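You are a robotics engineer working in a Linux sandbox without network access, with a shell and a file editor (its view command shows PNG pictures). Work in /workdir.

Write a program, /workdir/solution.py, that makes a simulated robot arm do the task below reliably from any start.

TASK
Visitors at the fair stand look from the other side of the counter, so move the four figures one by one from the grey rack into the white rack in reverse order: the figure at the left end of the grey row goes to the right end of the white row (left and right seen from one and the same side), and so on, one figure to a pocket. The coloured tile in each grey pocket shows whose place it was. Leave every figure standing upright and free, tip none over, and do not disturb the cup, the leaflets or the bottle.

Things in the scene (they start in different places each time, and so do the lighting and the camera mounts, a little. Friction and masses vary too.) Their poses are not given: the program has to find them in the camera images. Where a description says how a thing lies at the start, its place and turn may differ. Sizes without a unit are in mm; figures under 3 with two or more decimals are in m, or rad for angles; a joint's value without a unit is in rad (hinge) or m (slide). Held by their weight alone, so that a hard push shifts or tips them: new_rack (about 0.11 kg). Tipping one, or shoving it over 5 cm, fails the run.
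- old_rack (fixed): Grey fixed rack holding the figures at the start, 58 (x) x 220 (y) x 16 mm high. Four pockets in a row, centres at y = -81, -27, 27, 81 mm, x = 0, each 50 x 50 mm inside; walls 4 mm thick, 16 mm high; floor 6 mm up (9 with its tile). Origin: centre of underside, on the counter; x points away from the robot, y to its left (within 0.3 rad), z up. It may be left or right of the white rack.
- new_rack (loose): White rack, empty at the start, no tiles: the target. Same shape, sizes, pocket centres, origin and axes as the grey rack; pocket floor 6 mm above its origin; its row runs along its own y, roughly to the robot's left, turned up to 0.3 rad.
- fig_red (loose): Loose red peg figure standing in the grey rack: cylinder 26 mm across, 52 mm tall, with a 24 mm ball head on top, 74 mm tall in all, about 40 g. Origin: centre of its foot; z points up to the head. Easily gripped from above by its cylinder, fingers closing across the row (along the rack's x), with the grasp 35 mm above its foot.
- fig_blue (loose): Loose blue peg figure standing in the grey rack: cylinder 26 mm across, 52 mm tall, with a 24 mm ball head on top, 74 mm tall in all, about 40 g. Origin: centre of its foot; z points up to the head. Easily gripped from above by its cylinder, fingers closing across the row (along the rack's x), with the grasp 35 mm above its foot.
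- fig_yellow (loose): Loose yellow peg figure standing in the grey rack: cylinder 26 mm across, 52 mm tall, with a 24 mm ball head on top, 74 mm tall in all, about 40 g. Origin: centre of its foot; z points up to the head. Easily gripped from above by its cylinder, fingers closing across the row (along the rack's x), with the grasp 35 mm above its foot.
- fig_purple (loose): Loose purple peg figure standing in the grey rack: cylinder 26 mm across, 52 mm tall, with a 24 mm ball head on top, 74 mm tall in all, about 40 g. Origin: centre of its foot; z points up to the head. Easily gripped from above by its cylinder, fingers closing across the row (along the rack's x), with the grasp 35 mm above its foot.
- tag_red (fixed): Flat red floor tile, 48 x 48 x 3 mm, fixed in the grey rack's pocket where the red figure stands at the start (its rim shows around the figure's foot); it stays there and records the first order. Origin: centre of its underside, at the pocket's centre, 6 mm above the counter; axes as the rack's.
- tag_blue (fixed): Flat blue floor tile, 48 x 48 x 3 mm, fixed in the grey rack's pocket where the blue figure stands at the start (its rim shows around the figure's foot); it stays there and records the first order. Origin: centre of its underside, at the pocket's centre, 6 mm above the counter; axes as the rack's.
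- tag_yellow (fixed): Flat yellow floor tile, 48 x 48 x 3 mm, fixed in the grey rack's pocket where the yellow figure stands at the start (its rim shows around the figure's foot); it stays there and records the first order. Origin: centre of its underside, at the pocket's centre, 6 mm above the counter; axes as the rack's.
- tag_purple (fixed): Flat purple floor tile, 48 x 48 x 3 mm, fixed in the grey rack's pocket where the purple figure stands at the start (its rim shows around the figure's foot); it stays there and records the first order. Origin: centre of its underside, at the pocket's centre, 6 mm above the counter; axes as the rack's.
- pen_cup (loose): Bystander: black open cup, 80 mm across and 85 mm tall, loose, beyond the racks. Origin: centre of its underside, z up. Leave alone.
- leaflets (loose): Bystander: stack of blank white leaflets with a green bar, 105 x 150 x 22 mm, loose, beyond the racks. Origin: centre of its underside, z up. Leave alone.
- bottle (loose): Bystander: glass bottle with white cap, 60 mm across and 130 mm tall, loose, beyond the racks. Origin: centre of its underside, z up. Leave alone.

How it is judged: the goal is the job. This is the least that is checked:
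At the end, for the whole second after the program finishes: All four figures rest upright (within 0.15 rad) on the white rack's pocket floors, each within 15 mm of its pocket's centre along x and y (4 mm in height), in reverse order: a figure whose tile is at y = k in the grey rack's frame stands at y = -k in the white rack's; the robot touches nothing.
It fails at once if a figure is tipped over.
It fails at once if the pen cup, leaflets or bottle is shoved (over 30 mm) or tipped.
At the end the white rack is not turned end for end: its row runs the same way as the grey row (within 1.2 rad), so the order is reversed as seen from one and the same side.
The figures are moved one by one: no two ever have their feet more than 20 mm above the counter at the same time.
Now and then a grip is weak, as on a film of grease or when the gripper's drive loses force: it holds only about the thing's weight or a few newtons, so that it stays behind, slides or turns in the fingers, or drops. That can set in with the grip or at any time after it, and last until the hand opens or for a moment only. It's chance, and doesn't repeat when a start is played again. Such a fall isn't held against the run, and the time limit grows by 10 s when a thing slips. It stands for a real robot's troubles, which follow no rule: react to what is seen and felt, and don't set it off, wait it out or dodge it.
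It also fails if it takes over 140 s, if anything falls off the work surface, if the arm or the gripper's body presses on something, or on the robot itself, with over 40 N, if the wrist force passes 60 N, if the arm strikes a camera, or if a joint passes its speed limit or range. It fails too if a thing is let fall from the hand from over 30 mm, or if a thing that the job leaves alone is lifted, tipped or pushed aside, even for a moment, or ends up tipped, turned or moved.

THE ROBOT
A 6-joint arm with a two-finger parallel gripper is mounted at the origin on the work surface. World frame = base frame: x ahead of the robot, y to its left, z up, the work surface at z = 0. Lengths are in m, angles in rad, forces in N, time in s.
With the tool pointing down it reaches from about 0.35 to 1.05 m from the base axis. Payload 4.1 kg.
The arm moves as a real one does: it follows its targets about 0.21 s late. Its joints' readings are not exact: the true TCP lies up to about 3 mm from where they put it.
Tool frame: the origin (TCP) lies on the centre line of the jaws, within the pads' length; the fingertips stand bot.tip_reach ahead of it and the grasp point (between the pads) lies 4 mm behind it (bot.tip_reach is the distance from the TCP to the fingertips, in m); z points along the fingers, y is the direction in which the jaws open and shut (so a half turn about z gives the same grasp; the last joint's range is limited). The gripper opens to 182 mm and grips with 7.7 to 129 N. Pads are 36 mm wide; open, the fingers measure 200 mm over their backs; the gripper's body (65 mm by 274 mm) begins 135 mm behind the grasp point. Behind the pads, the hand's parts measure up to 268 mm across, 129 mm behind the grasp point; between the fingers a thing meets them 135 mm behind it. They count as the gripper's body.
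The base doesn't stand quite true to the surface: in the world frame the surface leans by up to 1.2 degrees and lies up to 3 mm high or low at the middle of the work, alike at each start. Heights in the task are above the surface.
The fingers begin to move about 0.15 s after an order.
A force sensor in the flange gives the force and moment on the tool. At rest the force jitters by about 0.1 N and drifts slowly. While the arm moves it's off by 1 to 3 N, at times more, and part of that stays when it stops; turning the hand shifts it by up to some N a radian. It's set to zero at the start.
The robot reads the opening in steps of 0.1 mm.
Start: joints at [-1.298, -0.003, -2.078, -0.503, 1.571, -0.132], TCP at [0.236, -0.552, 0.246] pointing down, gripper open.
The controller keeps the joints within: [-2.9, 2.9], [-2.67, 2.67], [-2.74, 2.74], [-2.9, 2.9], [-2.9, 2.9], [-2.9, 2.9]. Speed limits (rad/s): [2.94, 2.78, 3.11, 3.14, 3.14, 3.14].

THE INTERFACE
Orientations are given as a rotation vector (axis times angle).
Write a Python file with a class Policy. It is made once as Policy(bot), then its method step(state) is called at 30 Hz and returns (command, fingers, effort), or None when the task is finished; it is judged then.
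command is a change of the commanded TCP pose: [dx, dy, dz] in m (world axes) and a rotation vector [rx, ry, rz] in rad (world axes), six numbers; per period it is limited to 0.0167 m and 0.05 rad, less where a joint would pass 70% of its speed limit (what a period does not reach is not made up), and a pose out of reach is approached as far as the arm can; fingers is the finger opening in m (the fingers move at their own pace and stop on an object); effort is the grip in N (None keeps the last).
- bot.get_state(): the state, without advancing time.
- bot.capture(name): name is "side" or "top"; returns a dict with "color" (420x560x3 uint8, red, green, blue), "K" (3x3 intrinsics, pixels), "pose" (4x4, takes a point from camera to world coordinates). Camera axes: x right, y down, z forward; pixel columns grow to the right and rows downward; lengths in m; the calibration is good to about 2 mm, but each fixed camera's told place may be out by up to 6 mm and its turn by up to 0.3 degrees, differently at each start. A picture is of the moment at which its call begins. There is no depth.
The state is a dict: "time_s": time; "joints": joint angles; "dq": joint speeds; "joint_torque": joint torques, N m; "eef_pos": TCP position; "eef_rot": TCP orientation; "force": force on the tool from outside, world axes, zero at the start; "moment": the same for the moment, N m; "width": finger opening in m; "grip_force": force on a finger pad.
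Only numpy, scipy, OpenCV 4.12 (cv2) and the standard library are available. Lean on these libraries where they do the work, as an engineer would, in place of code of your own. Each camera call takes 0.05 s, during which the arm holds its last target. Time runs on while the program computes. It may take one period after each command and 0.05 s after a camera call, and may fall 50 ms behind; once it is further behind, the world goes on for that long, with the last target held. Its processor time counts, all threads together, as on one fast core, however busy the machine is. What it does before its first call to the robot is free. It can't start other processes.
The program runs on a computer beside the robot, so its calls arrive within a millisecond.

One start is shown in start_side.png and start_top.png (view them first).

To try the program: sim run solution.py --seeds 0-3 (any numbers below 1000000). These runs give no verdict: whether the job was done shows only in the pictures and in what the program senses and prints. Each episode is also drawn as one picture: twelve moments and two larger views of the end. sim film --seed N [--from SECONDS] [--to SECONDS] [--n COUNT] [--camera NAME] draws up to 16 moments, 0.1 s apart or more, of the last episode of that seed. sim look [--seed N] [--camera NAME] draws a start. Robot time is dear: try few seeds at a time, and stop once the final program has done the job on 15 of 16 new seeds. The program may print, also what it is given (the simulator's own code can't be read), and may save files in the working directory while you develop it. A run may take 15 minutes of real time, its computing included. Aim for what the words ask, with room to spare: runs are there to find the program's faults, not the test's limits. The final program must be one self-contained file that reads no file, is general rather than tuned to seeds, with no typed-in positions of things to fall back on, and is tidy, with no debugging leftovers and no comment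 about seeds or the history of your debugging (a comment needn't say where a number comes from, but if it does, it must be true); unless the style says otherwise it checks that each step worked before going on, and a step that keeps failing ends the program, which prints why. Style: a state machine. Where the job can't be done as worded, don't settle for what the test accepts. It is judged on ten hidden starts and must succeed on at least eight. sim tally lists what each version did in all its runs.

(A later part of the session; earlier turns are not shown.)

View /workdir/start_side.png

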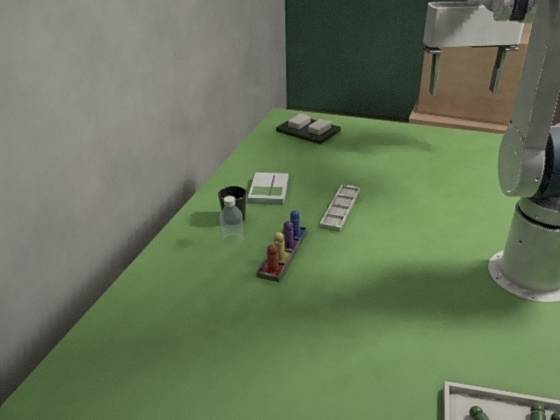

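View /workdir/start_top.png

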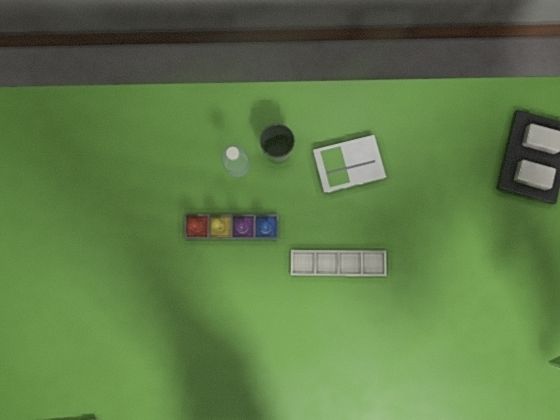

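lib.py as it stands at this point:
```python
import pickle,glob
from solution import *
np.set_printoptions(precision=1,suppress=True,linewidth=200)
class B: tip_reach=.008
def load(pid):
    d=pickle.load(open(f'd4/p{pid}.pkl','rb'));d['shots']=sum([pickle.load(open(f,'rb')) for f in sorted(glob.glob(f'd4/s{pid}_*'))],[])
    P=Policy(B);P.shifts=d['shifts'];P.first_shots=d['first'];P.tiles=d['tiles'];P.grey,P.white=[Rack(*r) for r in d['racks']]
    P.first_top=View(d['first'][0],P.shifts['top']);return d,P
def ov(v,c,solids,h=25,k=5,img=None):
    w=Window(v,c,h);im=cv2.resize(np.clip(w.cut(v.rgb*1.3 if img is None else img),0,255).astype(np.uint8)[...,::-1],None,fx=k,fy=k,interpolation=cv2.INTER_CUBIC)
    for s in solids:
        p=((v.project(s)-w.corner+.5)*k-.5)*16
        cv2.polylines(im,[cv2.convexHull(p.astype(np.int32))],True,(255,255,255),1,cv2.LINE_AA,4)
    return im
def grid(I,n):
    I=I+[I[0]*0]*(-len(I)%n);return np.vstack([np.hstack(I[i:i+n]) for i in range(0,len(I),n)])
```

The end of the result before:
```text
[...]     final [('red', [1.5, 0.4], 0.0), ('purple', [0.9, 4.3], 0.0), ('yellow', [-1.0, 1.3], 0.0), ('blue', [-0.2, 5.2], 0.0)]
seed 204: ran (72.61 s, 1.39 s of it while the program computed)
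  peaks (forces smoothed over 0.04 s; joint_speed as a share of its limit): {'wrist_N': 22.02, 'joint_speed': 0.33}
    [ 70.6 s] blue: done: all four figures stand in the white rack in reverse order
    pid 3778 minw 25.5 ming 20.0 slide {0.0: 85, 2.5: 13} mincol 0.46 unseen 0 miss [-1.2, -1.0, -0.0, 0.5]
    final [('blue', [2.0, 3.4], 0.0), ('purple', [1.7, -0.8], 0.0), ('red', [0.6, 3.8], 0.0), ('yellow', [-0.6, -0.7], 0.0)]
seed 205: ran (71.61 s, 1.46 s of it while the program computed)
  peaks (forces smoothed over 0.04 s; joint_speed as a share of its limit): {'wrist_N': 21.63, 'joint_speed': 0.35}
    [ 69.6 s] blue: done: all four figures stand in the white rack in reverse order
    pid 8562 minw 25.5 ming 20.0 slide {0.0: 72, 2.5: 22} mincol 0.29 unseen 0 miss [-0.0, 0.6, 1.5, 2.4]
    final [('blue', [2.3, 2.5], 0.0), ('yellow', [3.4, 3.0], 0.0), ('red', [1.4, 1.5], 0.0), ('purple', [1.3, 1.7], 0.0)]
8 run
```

```bash
cd /workdir; cat solution.py dev_tail.py inj_tail.py > inj.py; sim run inj.py --seeds 12,23 | grep -v -e printed -e final -e drawn
```

```text
seed 12: stopped at 17.87 s: the program stopped with an error, or used up its computing time (17.87 s, 0.82 s of it while the program computed)
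  peaks (forces smoothed over 0.04 s; joint_speed as a share of its limit): {'wrist_N': 2.72, 'joint_speed': 0.47}
    Traceback (most recent call last):
      File "/workdir/inj.py", line 1241, in step
        r = super().step(st)
      File "/workdir/inj.py", line 728, in step
        return next(self.machine, None)
      File "/workdir/inj.py", line 734, in run
        state = yield from state()
                ^^^^^^^^^^^^^^^^^^
      File "/workdir/inj.py", line 1292, in carry
        yield from s.arm.move(*p); yield from s.arm.hold(.3)
                                              ^^^^^^^^^^
    AttributeError: 'Arm' object has no attribute 'hold'
seed 23: stopped at 16.98 s: the program stopped with an error, or used up its computing time (16.98 s, 0.87 s of it while the program computed)
  peaks (forces smoothed over 0.04 s; joint_speed as a share of its limit): {'wrist_N': 2.54, 'joint_speed': 0.38}
    Traceback (most recent call last):
      File "/workdir/inj.py", line 1241, in step
        r = super().step(st)
      File "/workdir/inj.py", line 728, in step
        return next(self.machine, None)
      File "/workdir/inj.py", line 734, in run
        state = yield from state()
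                ^^^^^^^^^^^^^^^^^^
      File "/workdir/inj.py", line 1292, in carry
        yield from s.arm.move(*p); yield from s.arm.hold(.3)
                                              ^^^^^^^^^^
    AttributeError: 'Arm' object has no attribute 'hold'
2 run
```

```bash
cd /workdir; grep -c 'hold(' solution.py; sed -i 's/s.arm.hold(.3)/s.arm.settle()/g' inj_tail.py; cat solution.py dev_tail.py inj_tail.py > inj.py; sim run inj.py --seeds 12,23 | grep -v -e printed -e final -e drawn
```

```text
0
seed 12: ran (77.17 s, 2.42 s of it while the program computed)
  peaks (forces smoothed over 0.04 s; joint_speed as a share of its limit): {'wrist_N': 26.29, 'joint_speed': 0.47}
    [ 21.0 s] purple: carry: INJECTED
    [ 25.2 s] purple: purple at [547. 212.  16.] axis [0.89 0.46 0.  ]
    [ 25.2 s] purple: plan [574. 225.  15.] z [ 0.  0. -1.] spot (array([572., 165.,  16.]), array([-0.3,  0.9,  0. ])) z [ 0.  0. -1.] h 0.075
    [ 37.8 s] purple: rescue: the hand bumped into something
    [ 42.3 s] purple: purple at [574. 166.  16.] axis [-0.34  0.94  0.  ]
    [ 42.3 s] purple: plan [563. 194.  25.] z [ 0.22 -0.61 -0.76] spot (array([560., 160.,   3.]), array([0., 0., 1.])) z [ 0.26  0.71 -0.65] h 0.075
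    [ 52.7 s] purple: thorough (0.0, 0.0)
    [ 59.5 s] purple: purple at [560. 156.   3.] axis [0. 0. 1.]
    [ 75.9 s] purple: test ok
    pid 11276 minw 25.5 ming 0.0 slide {0.0: 26, 2.5: 1} mincol 0.29 unseen 0 miss [2.8, 0.8]
seed 23: ran (53.48 s, 1.96 s of it while the program computed)
  peaks (forces smoothed over 0.04 s; joint_speed as a share of its limit): {'wrist_N': 25.12, 'joint_speed': 0.48}
    [ 17.6 s] blue: carry: INJECTED
    [ 21.1 s] blue: blue at [509. -29.  15.] axis [ 0.95  0.3  -0.  ]
    [ 21.1 s] blue: plan [548. -17.  24.] z [-0.37 -0.11 -0.92] spot (array([ 440., -120.,    1.]), array([0., 0., 1.])) z [ 0.5   0.78 -0.38] h 0.075
    [ 30.7 s] blue: thorough (0.0, 0.0)
    [ 37.5 s] blue: blue at [ 439. -121.    1.] axis [0. 0. 1.]
    [ 52.2 s] blue: test ok
    pid 11277 minw 25.2 ming 0.0 slide {0.0: 17} mincol 0.36 unseen 0 miss [1.4, -1.4]
2 run
```

```bash
cd /workdir; python3 - <<'E'
from lib import *
d,P=load(11276)
for st,p,c,g,j in d['log']:
    if 36.2<st['time_s']<37.8: print(round(st['time_s'],2),st['eef_pos']*1e3,(st['eef_pos']-p)*1e3,st['force'],round(st['width']*1e3,1),round(j,1))
E
```

```text
36.22 [562.4 193.4  17.5] [ 0.1 -0.   2.5] [1.4 0.9 0. ] 25.6 0.8
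36.25 [562.4 193.4  17.2] [ 0.1 -0.   2.5] [1.5 1.3 0.2] 25.6 1.1
36.28 [562.4 193.4  16.8] [ 0.1 -0.   2.5] [ 1.5  1.2 -0.1] 25.6 0.6
36.32 [562.4 193.4  16.4] [ 0.  -0.1  2.5] [ 1.7  1.3 -0.3] 25.6 0.9
36.35 [562.4 193.4  16.1] [ 0.  -0.1  2.5] [ 1.6  1.1 -0.5] 25.6 0.7
36.38 [562.4 193.4  15.7] [ 0.  -0.1  2.5] [ 1.3  0.8 -0.5] 25.6 0.7
36.42 [562.4 193.4  15.4] [ 0.  -0.1  2.5] [ 1.3  1.2 -0.3] 25.6 0.8
36.45 [562.4 193.4  15. ] [ 0.1 -0.   2.5] [0.9 0.8 2.5] 25.6 2.7
36.48 [562.5 193.4  14.8] [ 0.2 -0.   2.6] [0.9 0.8 2.3] 25.6 2.4
36.52 [562.6 193.4  14.4] [ 0.2 -0.   2.7] [1.  0.4 2.6] 25.6 2.6
36.55 [562.6 193.4  14.1] [ 0.2 -0.   2.7] [1.3 0.7 2.4] 25.6 2.3
36.58 [562.6 193.4  13.8] [ 0.3 -0.   2.7] [1.5 0.3 2.6] 25.6 2.9
36.62 [562.6 193.4  13.4] [ 0.3 -0.   2.7] [1.2 0.3 2.3] 25.6 2.8
36.65 [562.6 193.4  13. ] [ 0.   0.  -1.2] [-0.5  0.1  6.9] 25.6 7.8
36.68 [562.9 193.5  13. ] [ 0.3  0.1 -1.3] [-11.3  -2.6  26.8] 25.6 30.2
36.72 [563.1 193.5  13. ] [ 0.5  0.1 -1.3] [-11.8  -2.4  27.4] 25.6 30.9
36.75 [563.1 193.5  13. ] [ 0.5  0.1 -1.3] [-9.8 -2.  23.9] 25.6 24.0
36.78 [563.1 193.5  13. ] [ 0.5  0.1 -1.3] [-9.8 -2.  23.7] 25.6 24.1
36.82 [563.1 193.5  13. ] [ 0.5  0.1 -1.3] [-10.   -2.1  23.7] 25.6 23.9
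36.85 [563.1 193.5  13. ] [ 0.5  0.1 -1.3] [-10.   -2.1  23.7] 25.6 24.3
36.88 [563.1 193.5  13. ] [ 0.5  0.1 -1.3] [-9.9 -2.2 24. ] 25.6 24.4
36.92 [563.1 193.5  13. ] [ 0.5  0.1 -1.3] [-9.8 -2.1 24. ] 25.6 24.4
36.95 [563.1 193.5  13. ] [ 0.5  0.1 -1.3] [-9.9 -2.2 23.7] 25.6 19.4
36.98 [563.1 193.5  13. ] [ 0.5  0.1 -1.3] [-9.7 -2.1 23.7] 25.6 3.6
37.02 [563.1 193.5  13. ] [ 0.5  0.1 -1.3] [-10.   -2.   23.7] 25.6 4.2
37.05 [563.1 193.5  13. ] [ 0.5  0.1 -1.3] [-10.   -2.2  23.9] 25.6 0.3
37.08 [563.1 193.5  13. ] [ 0.5  0.1 -1.3] [-9.8 -2.2 23.9] 25.6 0.3
37.12 [563.1 193.5  13. ] [ 0.5  0.1 -1.3] [-9.9 -2.  23.8] 25.6 0.1
37.15 [563.2 193.6  13. ] [ 0.6  0.1 -1.2] [ 3.9  1.7 11.2] 26.6 19.0
37.18 [563.2 193.6  13. ] [ 0.6  0.1 -1.2] [ 3.2  0.7 10.1] 31.0 19.3
37.22 [563.2 193.5  13. ] [ 0.6  0.1 -1.2] [ 2.8  0.3 10.5] 36.3 18.6
37.25 [563.2 193.5  13. ] [ 0.6  0.1 -1.3] [ 2.2  0.1 11.2] 39.1 17.5
37.28 [563.2 193.5  13. ] [ 0.6  0.1 -1.3] [ 1.9  0.  11.5] 40.5 17.0
37.32 [563.2 193.5  13. ] [ 0.6  0.1 -1.9] [ 1.8 -0.2 11.8] 41.2 0.0
37.35 [563.2 193.5  13. ] [ 0.6  0.1 -3.2] [ 1.5 -0.5 12.1] 41.5 0.6
37.38 [563.2 193.5  13. ] [ 0.6  0.1 -5.2] [ 1.5 -0.2 11.9] 41.8 0.4
37.42 [563.2 193.5  13. ] [ 0.6  0.1 -7.8] [ 1.5 -0.2 12. ] 41.8 0.4
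37.45 [563.2 193.5  13. ] [  0.6   0.1 -11.1] [ 1.6 -0.1 11.2] 41.9 0.6
37.48 [563.2 193.5  13.1] [0. 0. 0.] [ 1.8  0.2 -0.4] 41.9 12.2
37.52 [563.3 193.5  13.7] [0.1 0.  0.6] [3.  0.4 0.7] 42.0 11.2
37.55 [563.1 193.5  14.3] [-0.1 -0.   1.2] [1.2 0.5 0. ] 42.0 11.8
37.58 [563.3 193.6  15. ] [0.2 0.  1.9] [0.9 0.  1. ] 42.0 10.8
37.62 [563.5 193.6  15.3] [0.3 0.1 2.1] [ 1.8 -0.1  1. ] 42.0 10.8
37.65 [563.4 193.6  15.2] [0.3 0.1 2.1] [1.5 0.2 0.3] 42.0 11.8
37.68 [563.4 193.6  15.2] [0.3 0.1 2.1] [ 1.4  0.  -0.1] 42.0 12.0
37.72 [563.5 193.6  15.2] [0.3 0.1 2.1] [2.  0.2 0.7] 42.0 11.3
37.75 [563.4 193.6  15.2] [0.3 0.1 2.1] [ 1.7 -0.   0.5] 42.0 10.8
37.78 [563.4 193.6  15.2] [0.3 0.1 2.1] [1.4 0.1 0.2] 42.0 0.8
```

```bash
cd /workdir; sim run solution.py --seeds 300-307 | grep -v -e printed -e drawn
```

```bash
cd /workdir; sim run solution.py --seeds 308-315 | grep -v -e printed -e drawn; ls pics | grep _3[01][0-9]
```

```text
seed 300: ran (71.42 s, 1.88 s of it while the program computed)
  peaks (forces smoothed over 0.04 s; joint_speed as a share of its limit): {'wrist_N': 19.72, 'joint_speed': 0.47}
    [ 69.0 s] yellow: done: all four figures stand in the white rack in reverse order
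seed 301: ran (74.86 s, 1.36 s of it while the program computed)
  peaks (forces smoothed over 0.04 s; joint_speed as a share of its limit): {'wrist_N': 21.95, 'joint_speed': 0.44}
    [ 72.9 s] red: done: all four figures stand in the white rack in reverse order
seed 302: ran (87.58 s, 2.02 s of it while the program computed)
  peaks (forces smoothed over 0.04 s; joint_speed as a share of its limit): {'wrist_N': 21.88, 'joint_speed': 0.47}
    [ 17.8 s] yellow: carry: the figure has moved in the fingers
    [ 85.3 s] purple: done: all four figures stand in the white rack in reverse order
seed 303: ran (78.72 s, 1.33 s of it while the program computed)
  peaks (forces smoothed over 0.04 s; joint_speed as a share of its limit): {'wrist_N': 24.63, 'joint_speed': 0.46}
    [ 76.8 s] red: done: all four figures stand in the white rack in reverse order
seed 304: ran (77.13 s, 1.4 s of it while the program computed)
  peaks (forces smoothed over 0.04 s; joint_speed as a share of its limit): {'wrist_N': 15.81, 'joint_speed': 0.39}
    [ 75.2 s] purple: done: all four figures stand in the white rack in reverse order
seed 305: ran (77.59 s, 1.31 s of it while the program computed)
  peaks (forces smoothed over 0.04 s; joint_speed as a share of its limit): {'wrist_N': 22.96, 'joint_speed': 0.46}
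    [ 14.6 s] red: lift: the grip has lost its force
    [ 75.6 s] blue: done: all four figures stand in the white rack in reverse order
seed 306: ran (71.35 s, 1.35 s of it while the program computed)
  peaks (forces smoothed over 0.04 s; joint_speed as a share of its limit): {'wrist_N': 21.96, 'joint_speed': 0.47}
    [ 69.4 s] purple: done: all four figures stand in the white rack in reverse order
seed 307: ran (76.52 s, 1.37 s of it while the program computed)
  peaks (forces smoothed over 0.04 s; joint_speed as a share of its limit): {'wrist_N': 19.33, 'joint_speed': 0.32}
    [ 40.0 s] red: lift: the grip has lost its force
    [ 74.5 s] blue: done: all four figures stand in the white rack in reverse order
8 run
```

```text
seed 308: ran (69.96 s, 1.27 s of it while the program computed)
  peaks (forces smoothed over 0.04 s; joint_speed as a share of its limit): {'wrist_N': 21.65, 'joint_speed': 0.47}
    [ 68.0 s] purple: done: all four figures stand in the white rack in reverse order
seed 309: ran (75.29 s, 1.29 s of it while the program computed)
  peaks (forces smoothed over 0.04 s; joint_speed as a share of its limit): {'wrist_N': 23.44, 'joint_speed': 0.33}
    [ 73.4 s] purple: done: all four figures stand in the white rack in reverse order
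seed 310: ran (69.89 s, 1.36 s of it while the program computed)
  peaks (forces smoothed over 0.04 s; joint_speed as a share of its limit): {'wrist_N': 19.72, 'joint_speed': 0.33}
    [ 67.9 s] yellow: done: all four figures stand in the white rack in reverse order
seed 311: ran (73.71 s, 1.36 s of it while the program computed)
  peaks (forces smoothed over 0.04 s; joint_speed as a share of its limit): {'wrist_N': 23.02, 'joint_speed': 0.42}
    [ 53.4 s] purple: lift: the grip has lost its force
    [ 71.8 s] purple: done: all four figures stand in the white rack in reverse order
seed 312: ran (67.67 s, 1.35 s of it while the program computed)
  peaks (forces smoothed over 0.04 s; joint_speed as a share of its limit): {'wrist_N': 16.75, 'joint_speed': 0.37}
    [ 65.7 s] purple: done: all four figures stand in the white rack in reverse order
seed 313: ran (73.68 s, 1.4 s of it while the program computed)
  peaks (forces smoothed over 0.04 s; joint_speed as a share of its limit): {'wrist_N': 14.98, 'joint_speed': 0.33}
    [ 71.7 s] purple: done: all four figures stand in the white rack in reverse order
seed 314: ran (70.45 s, 1.25 s of it while the program computed)
  peaks (forces smoothed over 0.04 s; joint_speed as a share of its limit): {'wrist_N': 14.2, 'joint_speed': 0.47}
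    [ 68.5 s] yellow: done: all four figures stand in the white rack in reverse order
seed 315: ran (79.63 s, 1.3 s of it while the program computed)
  peaks (forces smoothed over 0.04 s; joint_speed as a share of its limit): {'wrist_N': 11.82, 'joint_speed': 0.32}
    [ 77.7 s] purple: done: all four figures stand in the white rack in reverse order
8 run
film_105_308.png
film_105_309.png
film_105_310.png
film_105_311.png
film_105_312.png
film_105_313.png
film_105_314.png
film_105_315.png
film_97_300.png
film_97_301.png
film_97_302.png
film_97_303.png
film_97_304.png
film_97_305.png
film_97_306.png
film_97_307.png
```

```bash
cd /workdir; python3 - <<'E'
import cv2,glob,numpy as np
fs=sorted(glob.glob('pics/film_*_3[01][0-9].png'),key=lambda f:f[-7:]);T=[]
for f in fs:
    a=cv2.imread(f);top=a[675+90:675+370,80:500]
    s0=cv2.resize(a[70:210,80:230],(300,280),interpolation=cv2.INTER_CUBIC);s1=a[675+140:675+420,600+160:600+460]
    t=np.hstack([top,s0,s1]).copy();cv2.putText(t,f[-7:-4],(5,20),0,.7,(0,0,255),2);T.append(t)
for k in(0,1): cv2.imwrite(f'e{k}.png',np.vstack([np.hstack(T[8*k+2*i:8*k+2*i+2]) for i in range(4)]))
E
sim film --seed 302 --from 16 --to 23 --n 12; sim tally | tail -30
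```

View /workdir/e0.png

View /workdir/e1.png

```text
picture: /workdir/pics/part_2_302.png
versions 1-4: 37 runs
version 5, dev.py: 4 runs, on seeds 4-7; peak wrist force 24 N, highest fall 0 mm, largest shift of a thing to be left alone 0 mm
version 6, dev.py: 4 runs, on seeds 4-7; peak wrist force 23 N, highest fall 0 mm, largest shift of a thing to be left alone 0 mm
version 7, dev.py: 8 runs, on seeds 8-15; peak wrist force 22 N, highest fall 0 mm, largest shift of a thing to be left alone 0 mm
version 8, p2.py: 4 runs, on seeds 8-9,13-14; peak wrist force 2 N, highest fall 0 mm, largest shift of a thing to be left alone 0 mm
version 9, inj.py: 4 runs, on seeds 16-19; peak wrist force 18 N, highest fall 4 mm, largest shift of a thing to be left alone 0 mm
version 10, inj.py: 4 runs, on seeds 18,20-22; peak wrist force 26 N, highest fall 18 mm, largest shift of a thing to be left alone 0 mm
version 11, inj.py: 4 runs, on seeds 9,12,14,23; peak wrist force 21 N, highest fall 4 mm, largest shift of a thing to be left alone 0 mm
version 12, dev.py: 8 runs, on seeds 100-107; peak wrist force 37 N, highest fall 0 mm, largest shift of a thing to be left alone 0 mm
version 13, dev.py: 8 runs, on seeds 102,107,200-205; peak wrist force 30 N, highest fall 0 mm, largest shift of a thing to be left alone 0 mm
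version 14, inj.py: 2 runs, on seeds 12,23; peak wrist force 3 N, highest fall 0 mm, largest shift of a thing to be left alone 0 mm
version 15, inj.py: 2 runs, on seeds 12,23; peak wrist force 26 N, highest fall 4 mm, largest shift of a thing to be left alone 0 mm
version 16, solution.py as it stands: 16 runs, on seeds 300-315; peak wrist force 25 N, highest fall 0 mm, largest shift of a thing to be left alone 0 mm
```

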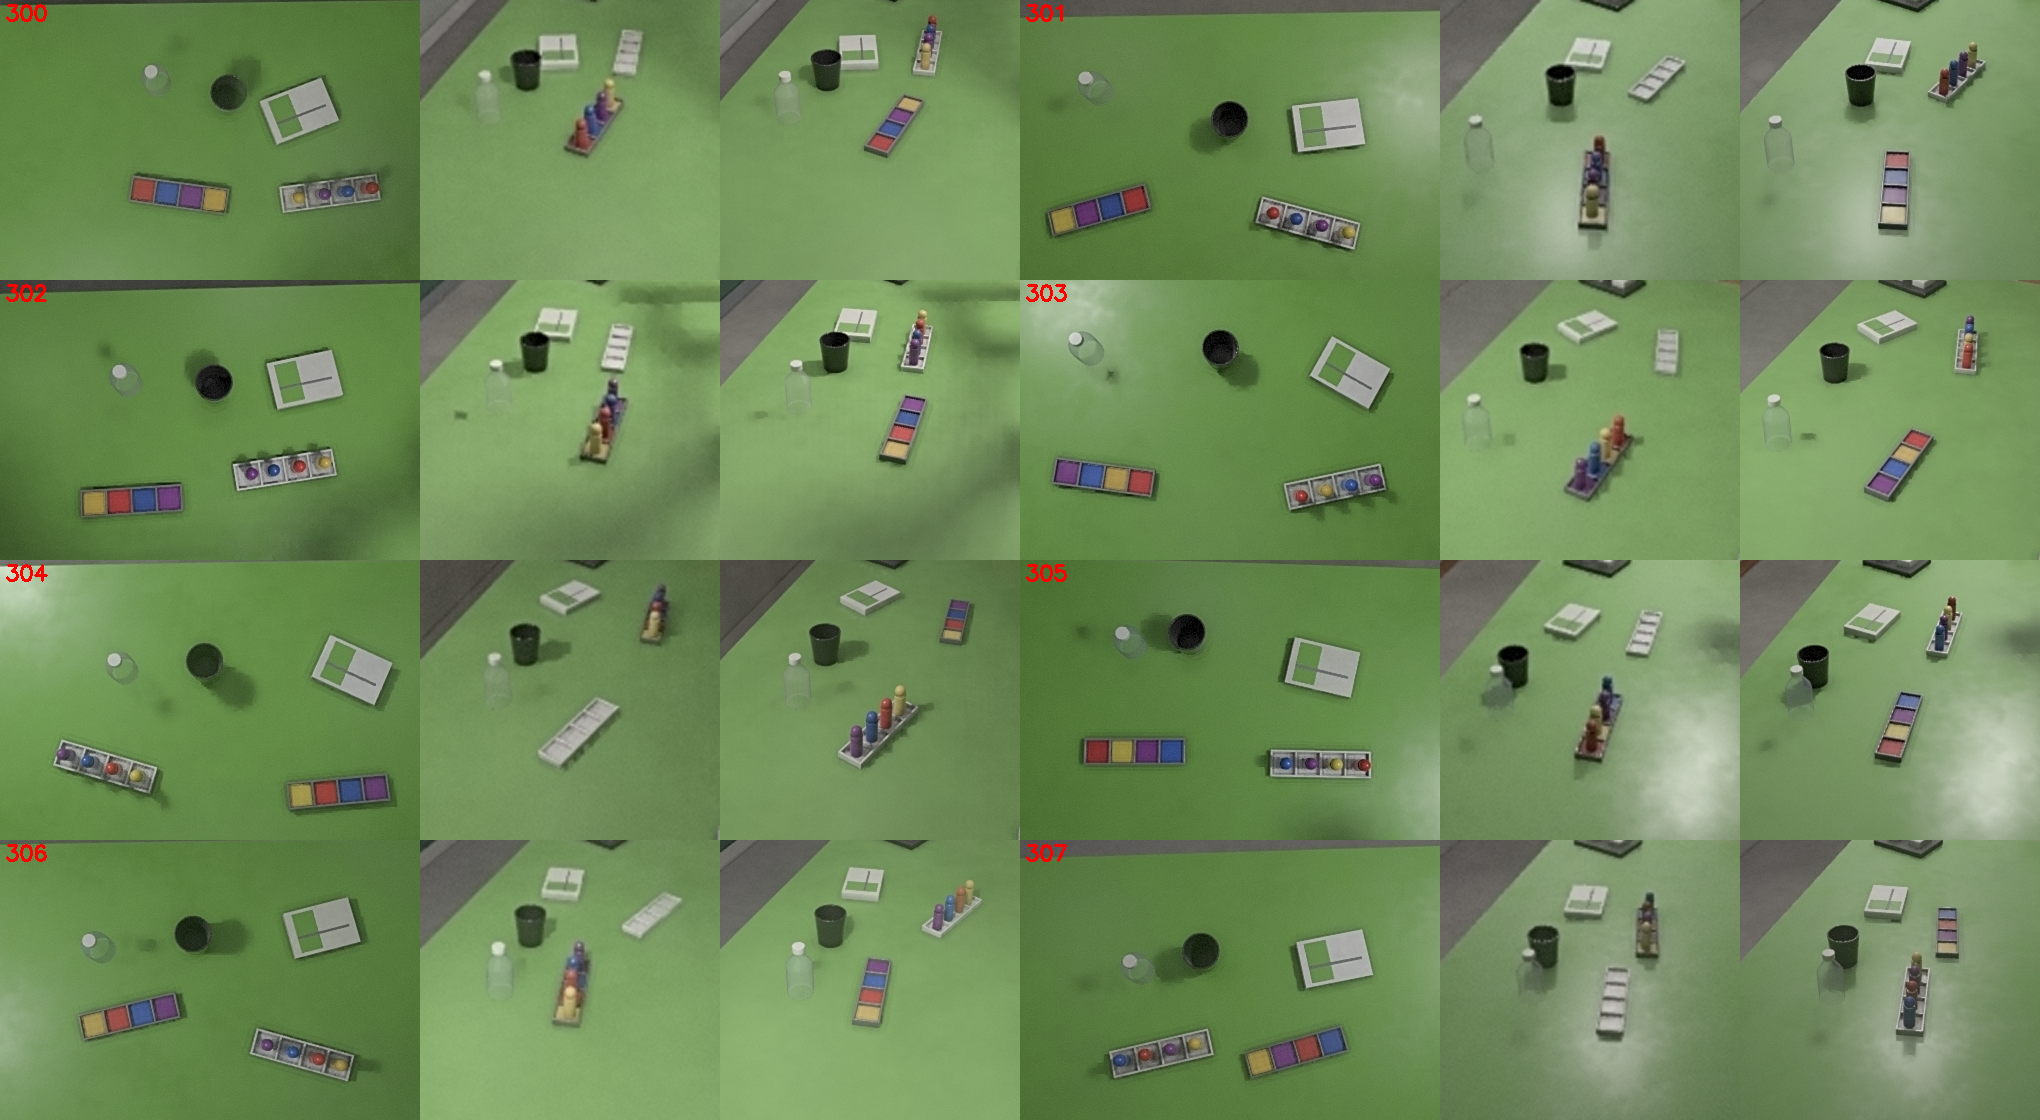

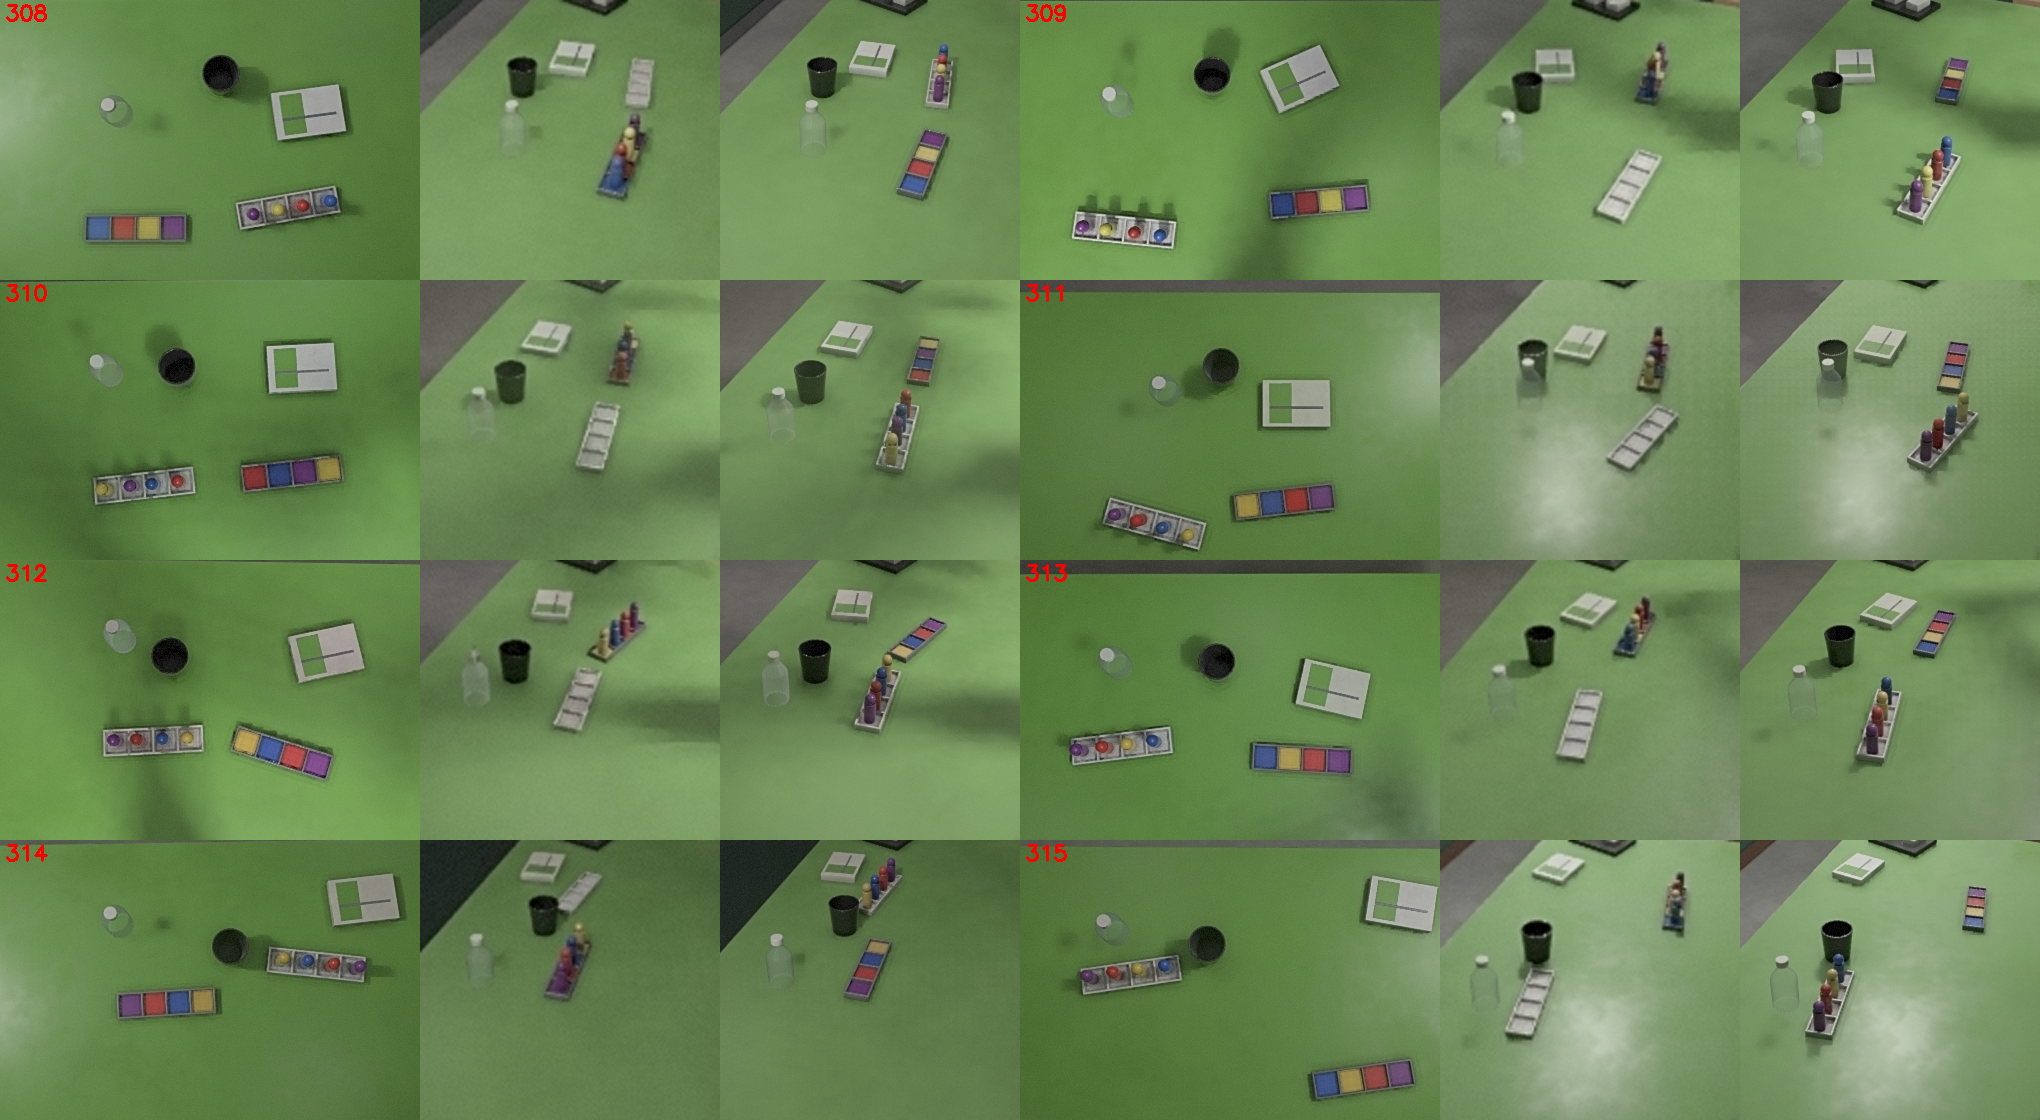

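View /workdir/pics/part_2_302.png

```bash
cd /workdir; grep -n -i -E "seed|debug|pickle|open\(|print\(" solution.py; mkdir -p scratch; mv d2 d3 d4 data e?.png m_*.png v*.png $(ls *.py | grep -v '^solution.py$') scratch/; rm -rf __pycache__; ls; sim tally | tail -1
```

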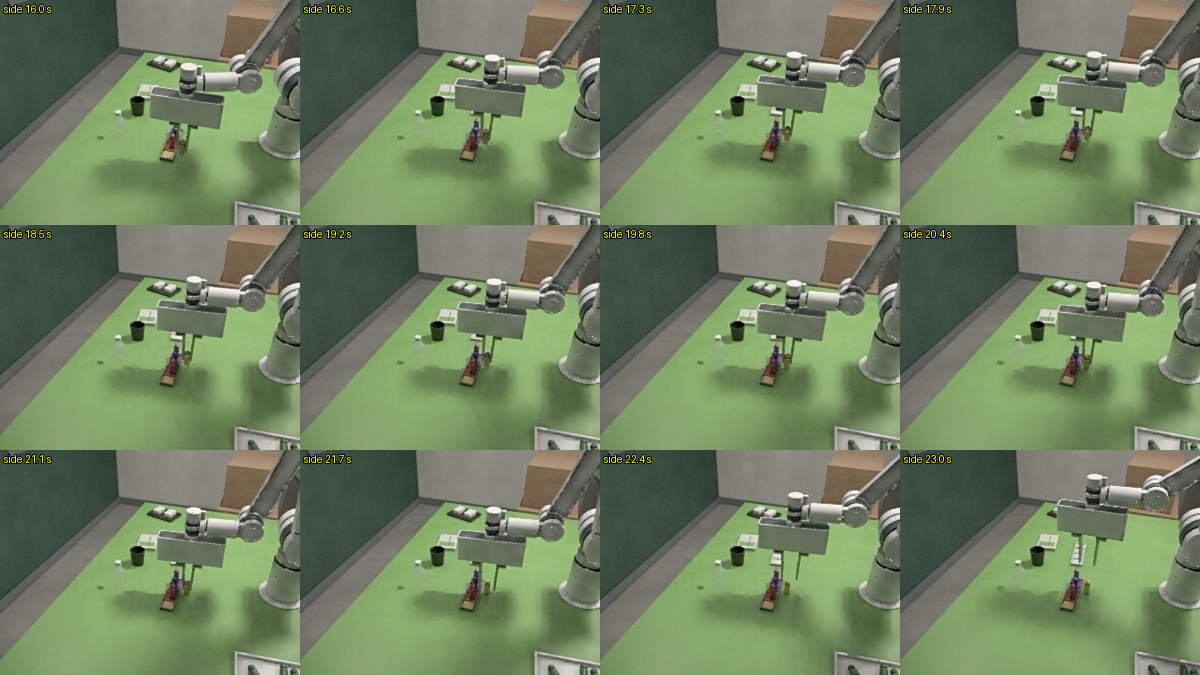

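```text
1233:        print(f"[{self.arm.state['time_s']:5.1f} s] {self.colour or 'start'}: {text}")
pics
scratch
solution.py
start_side.png
start_top.png
version 16, solution.py as it stands: 16 runs, on seeds 300-315; peak wrist force 25 N, highest fall 0 mm, largest shift of a thing to be left alone 0 mm
```

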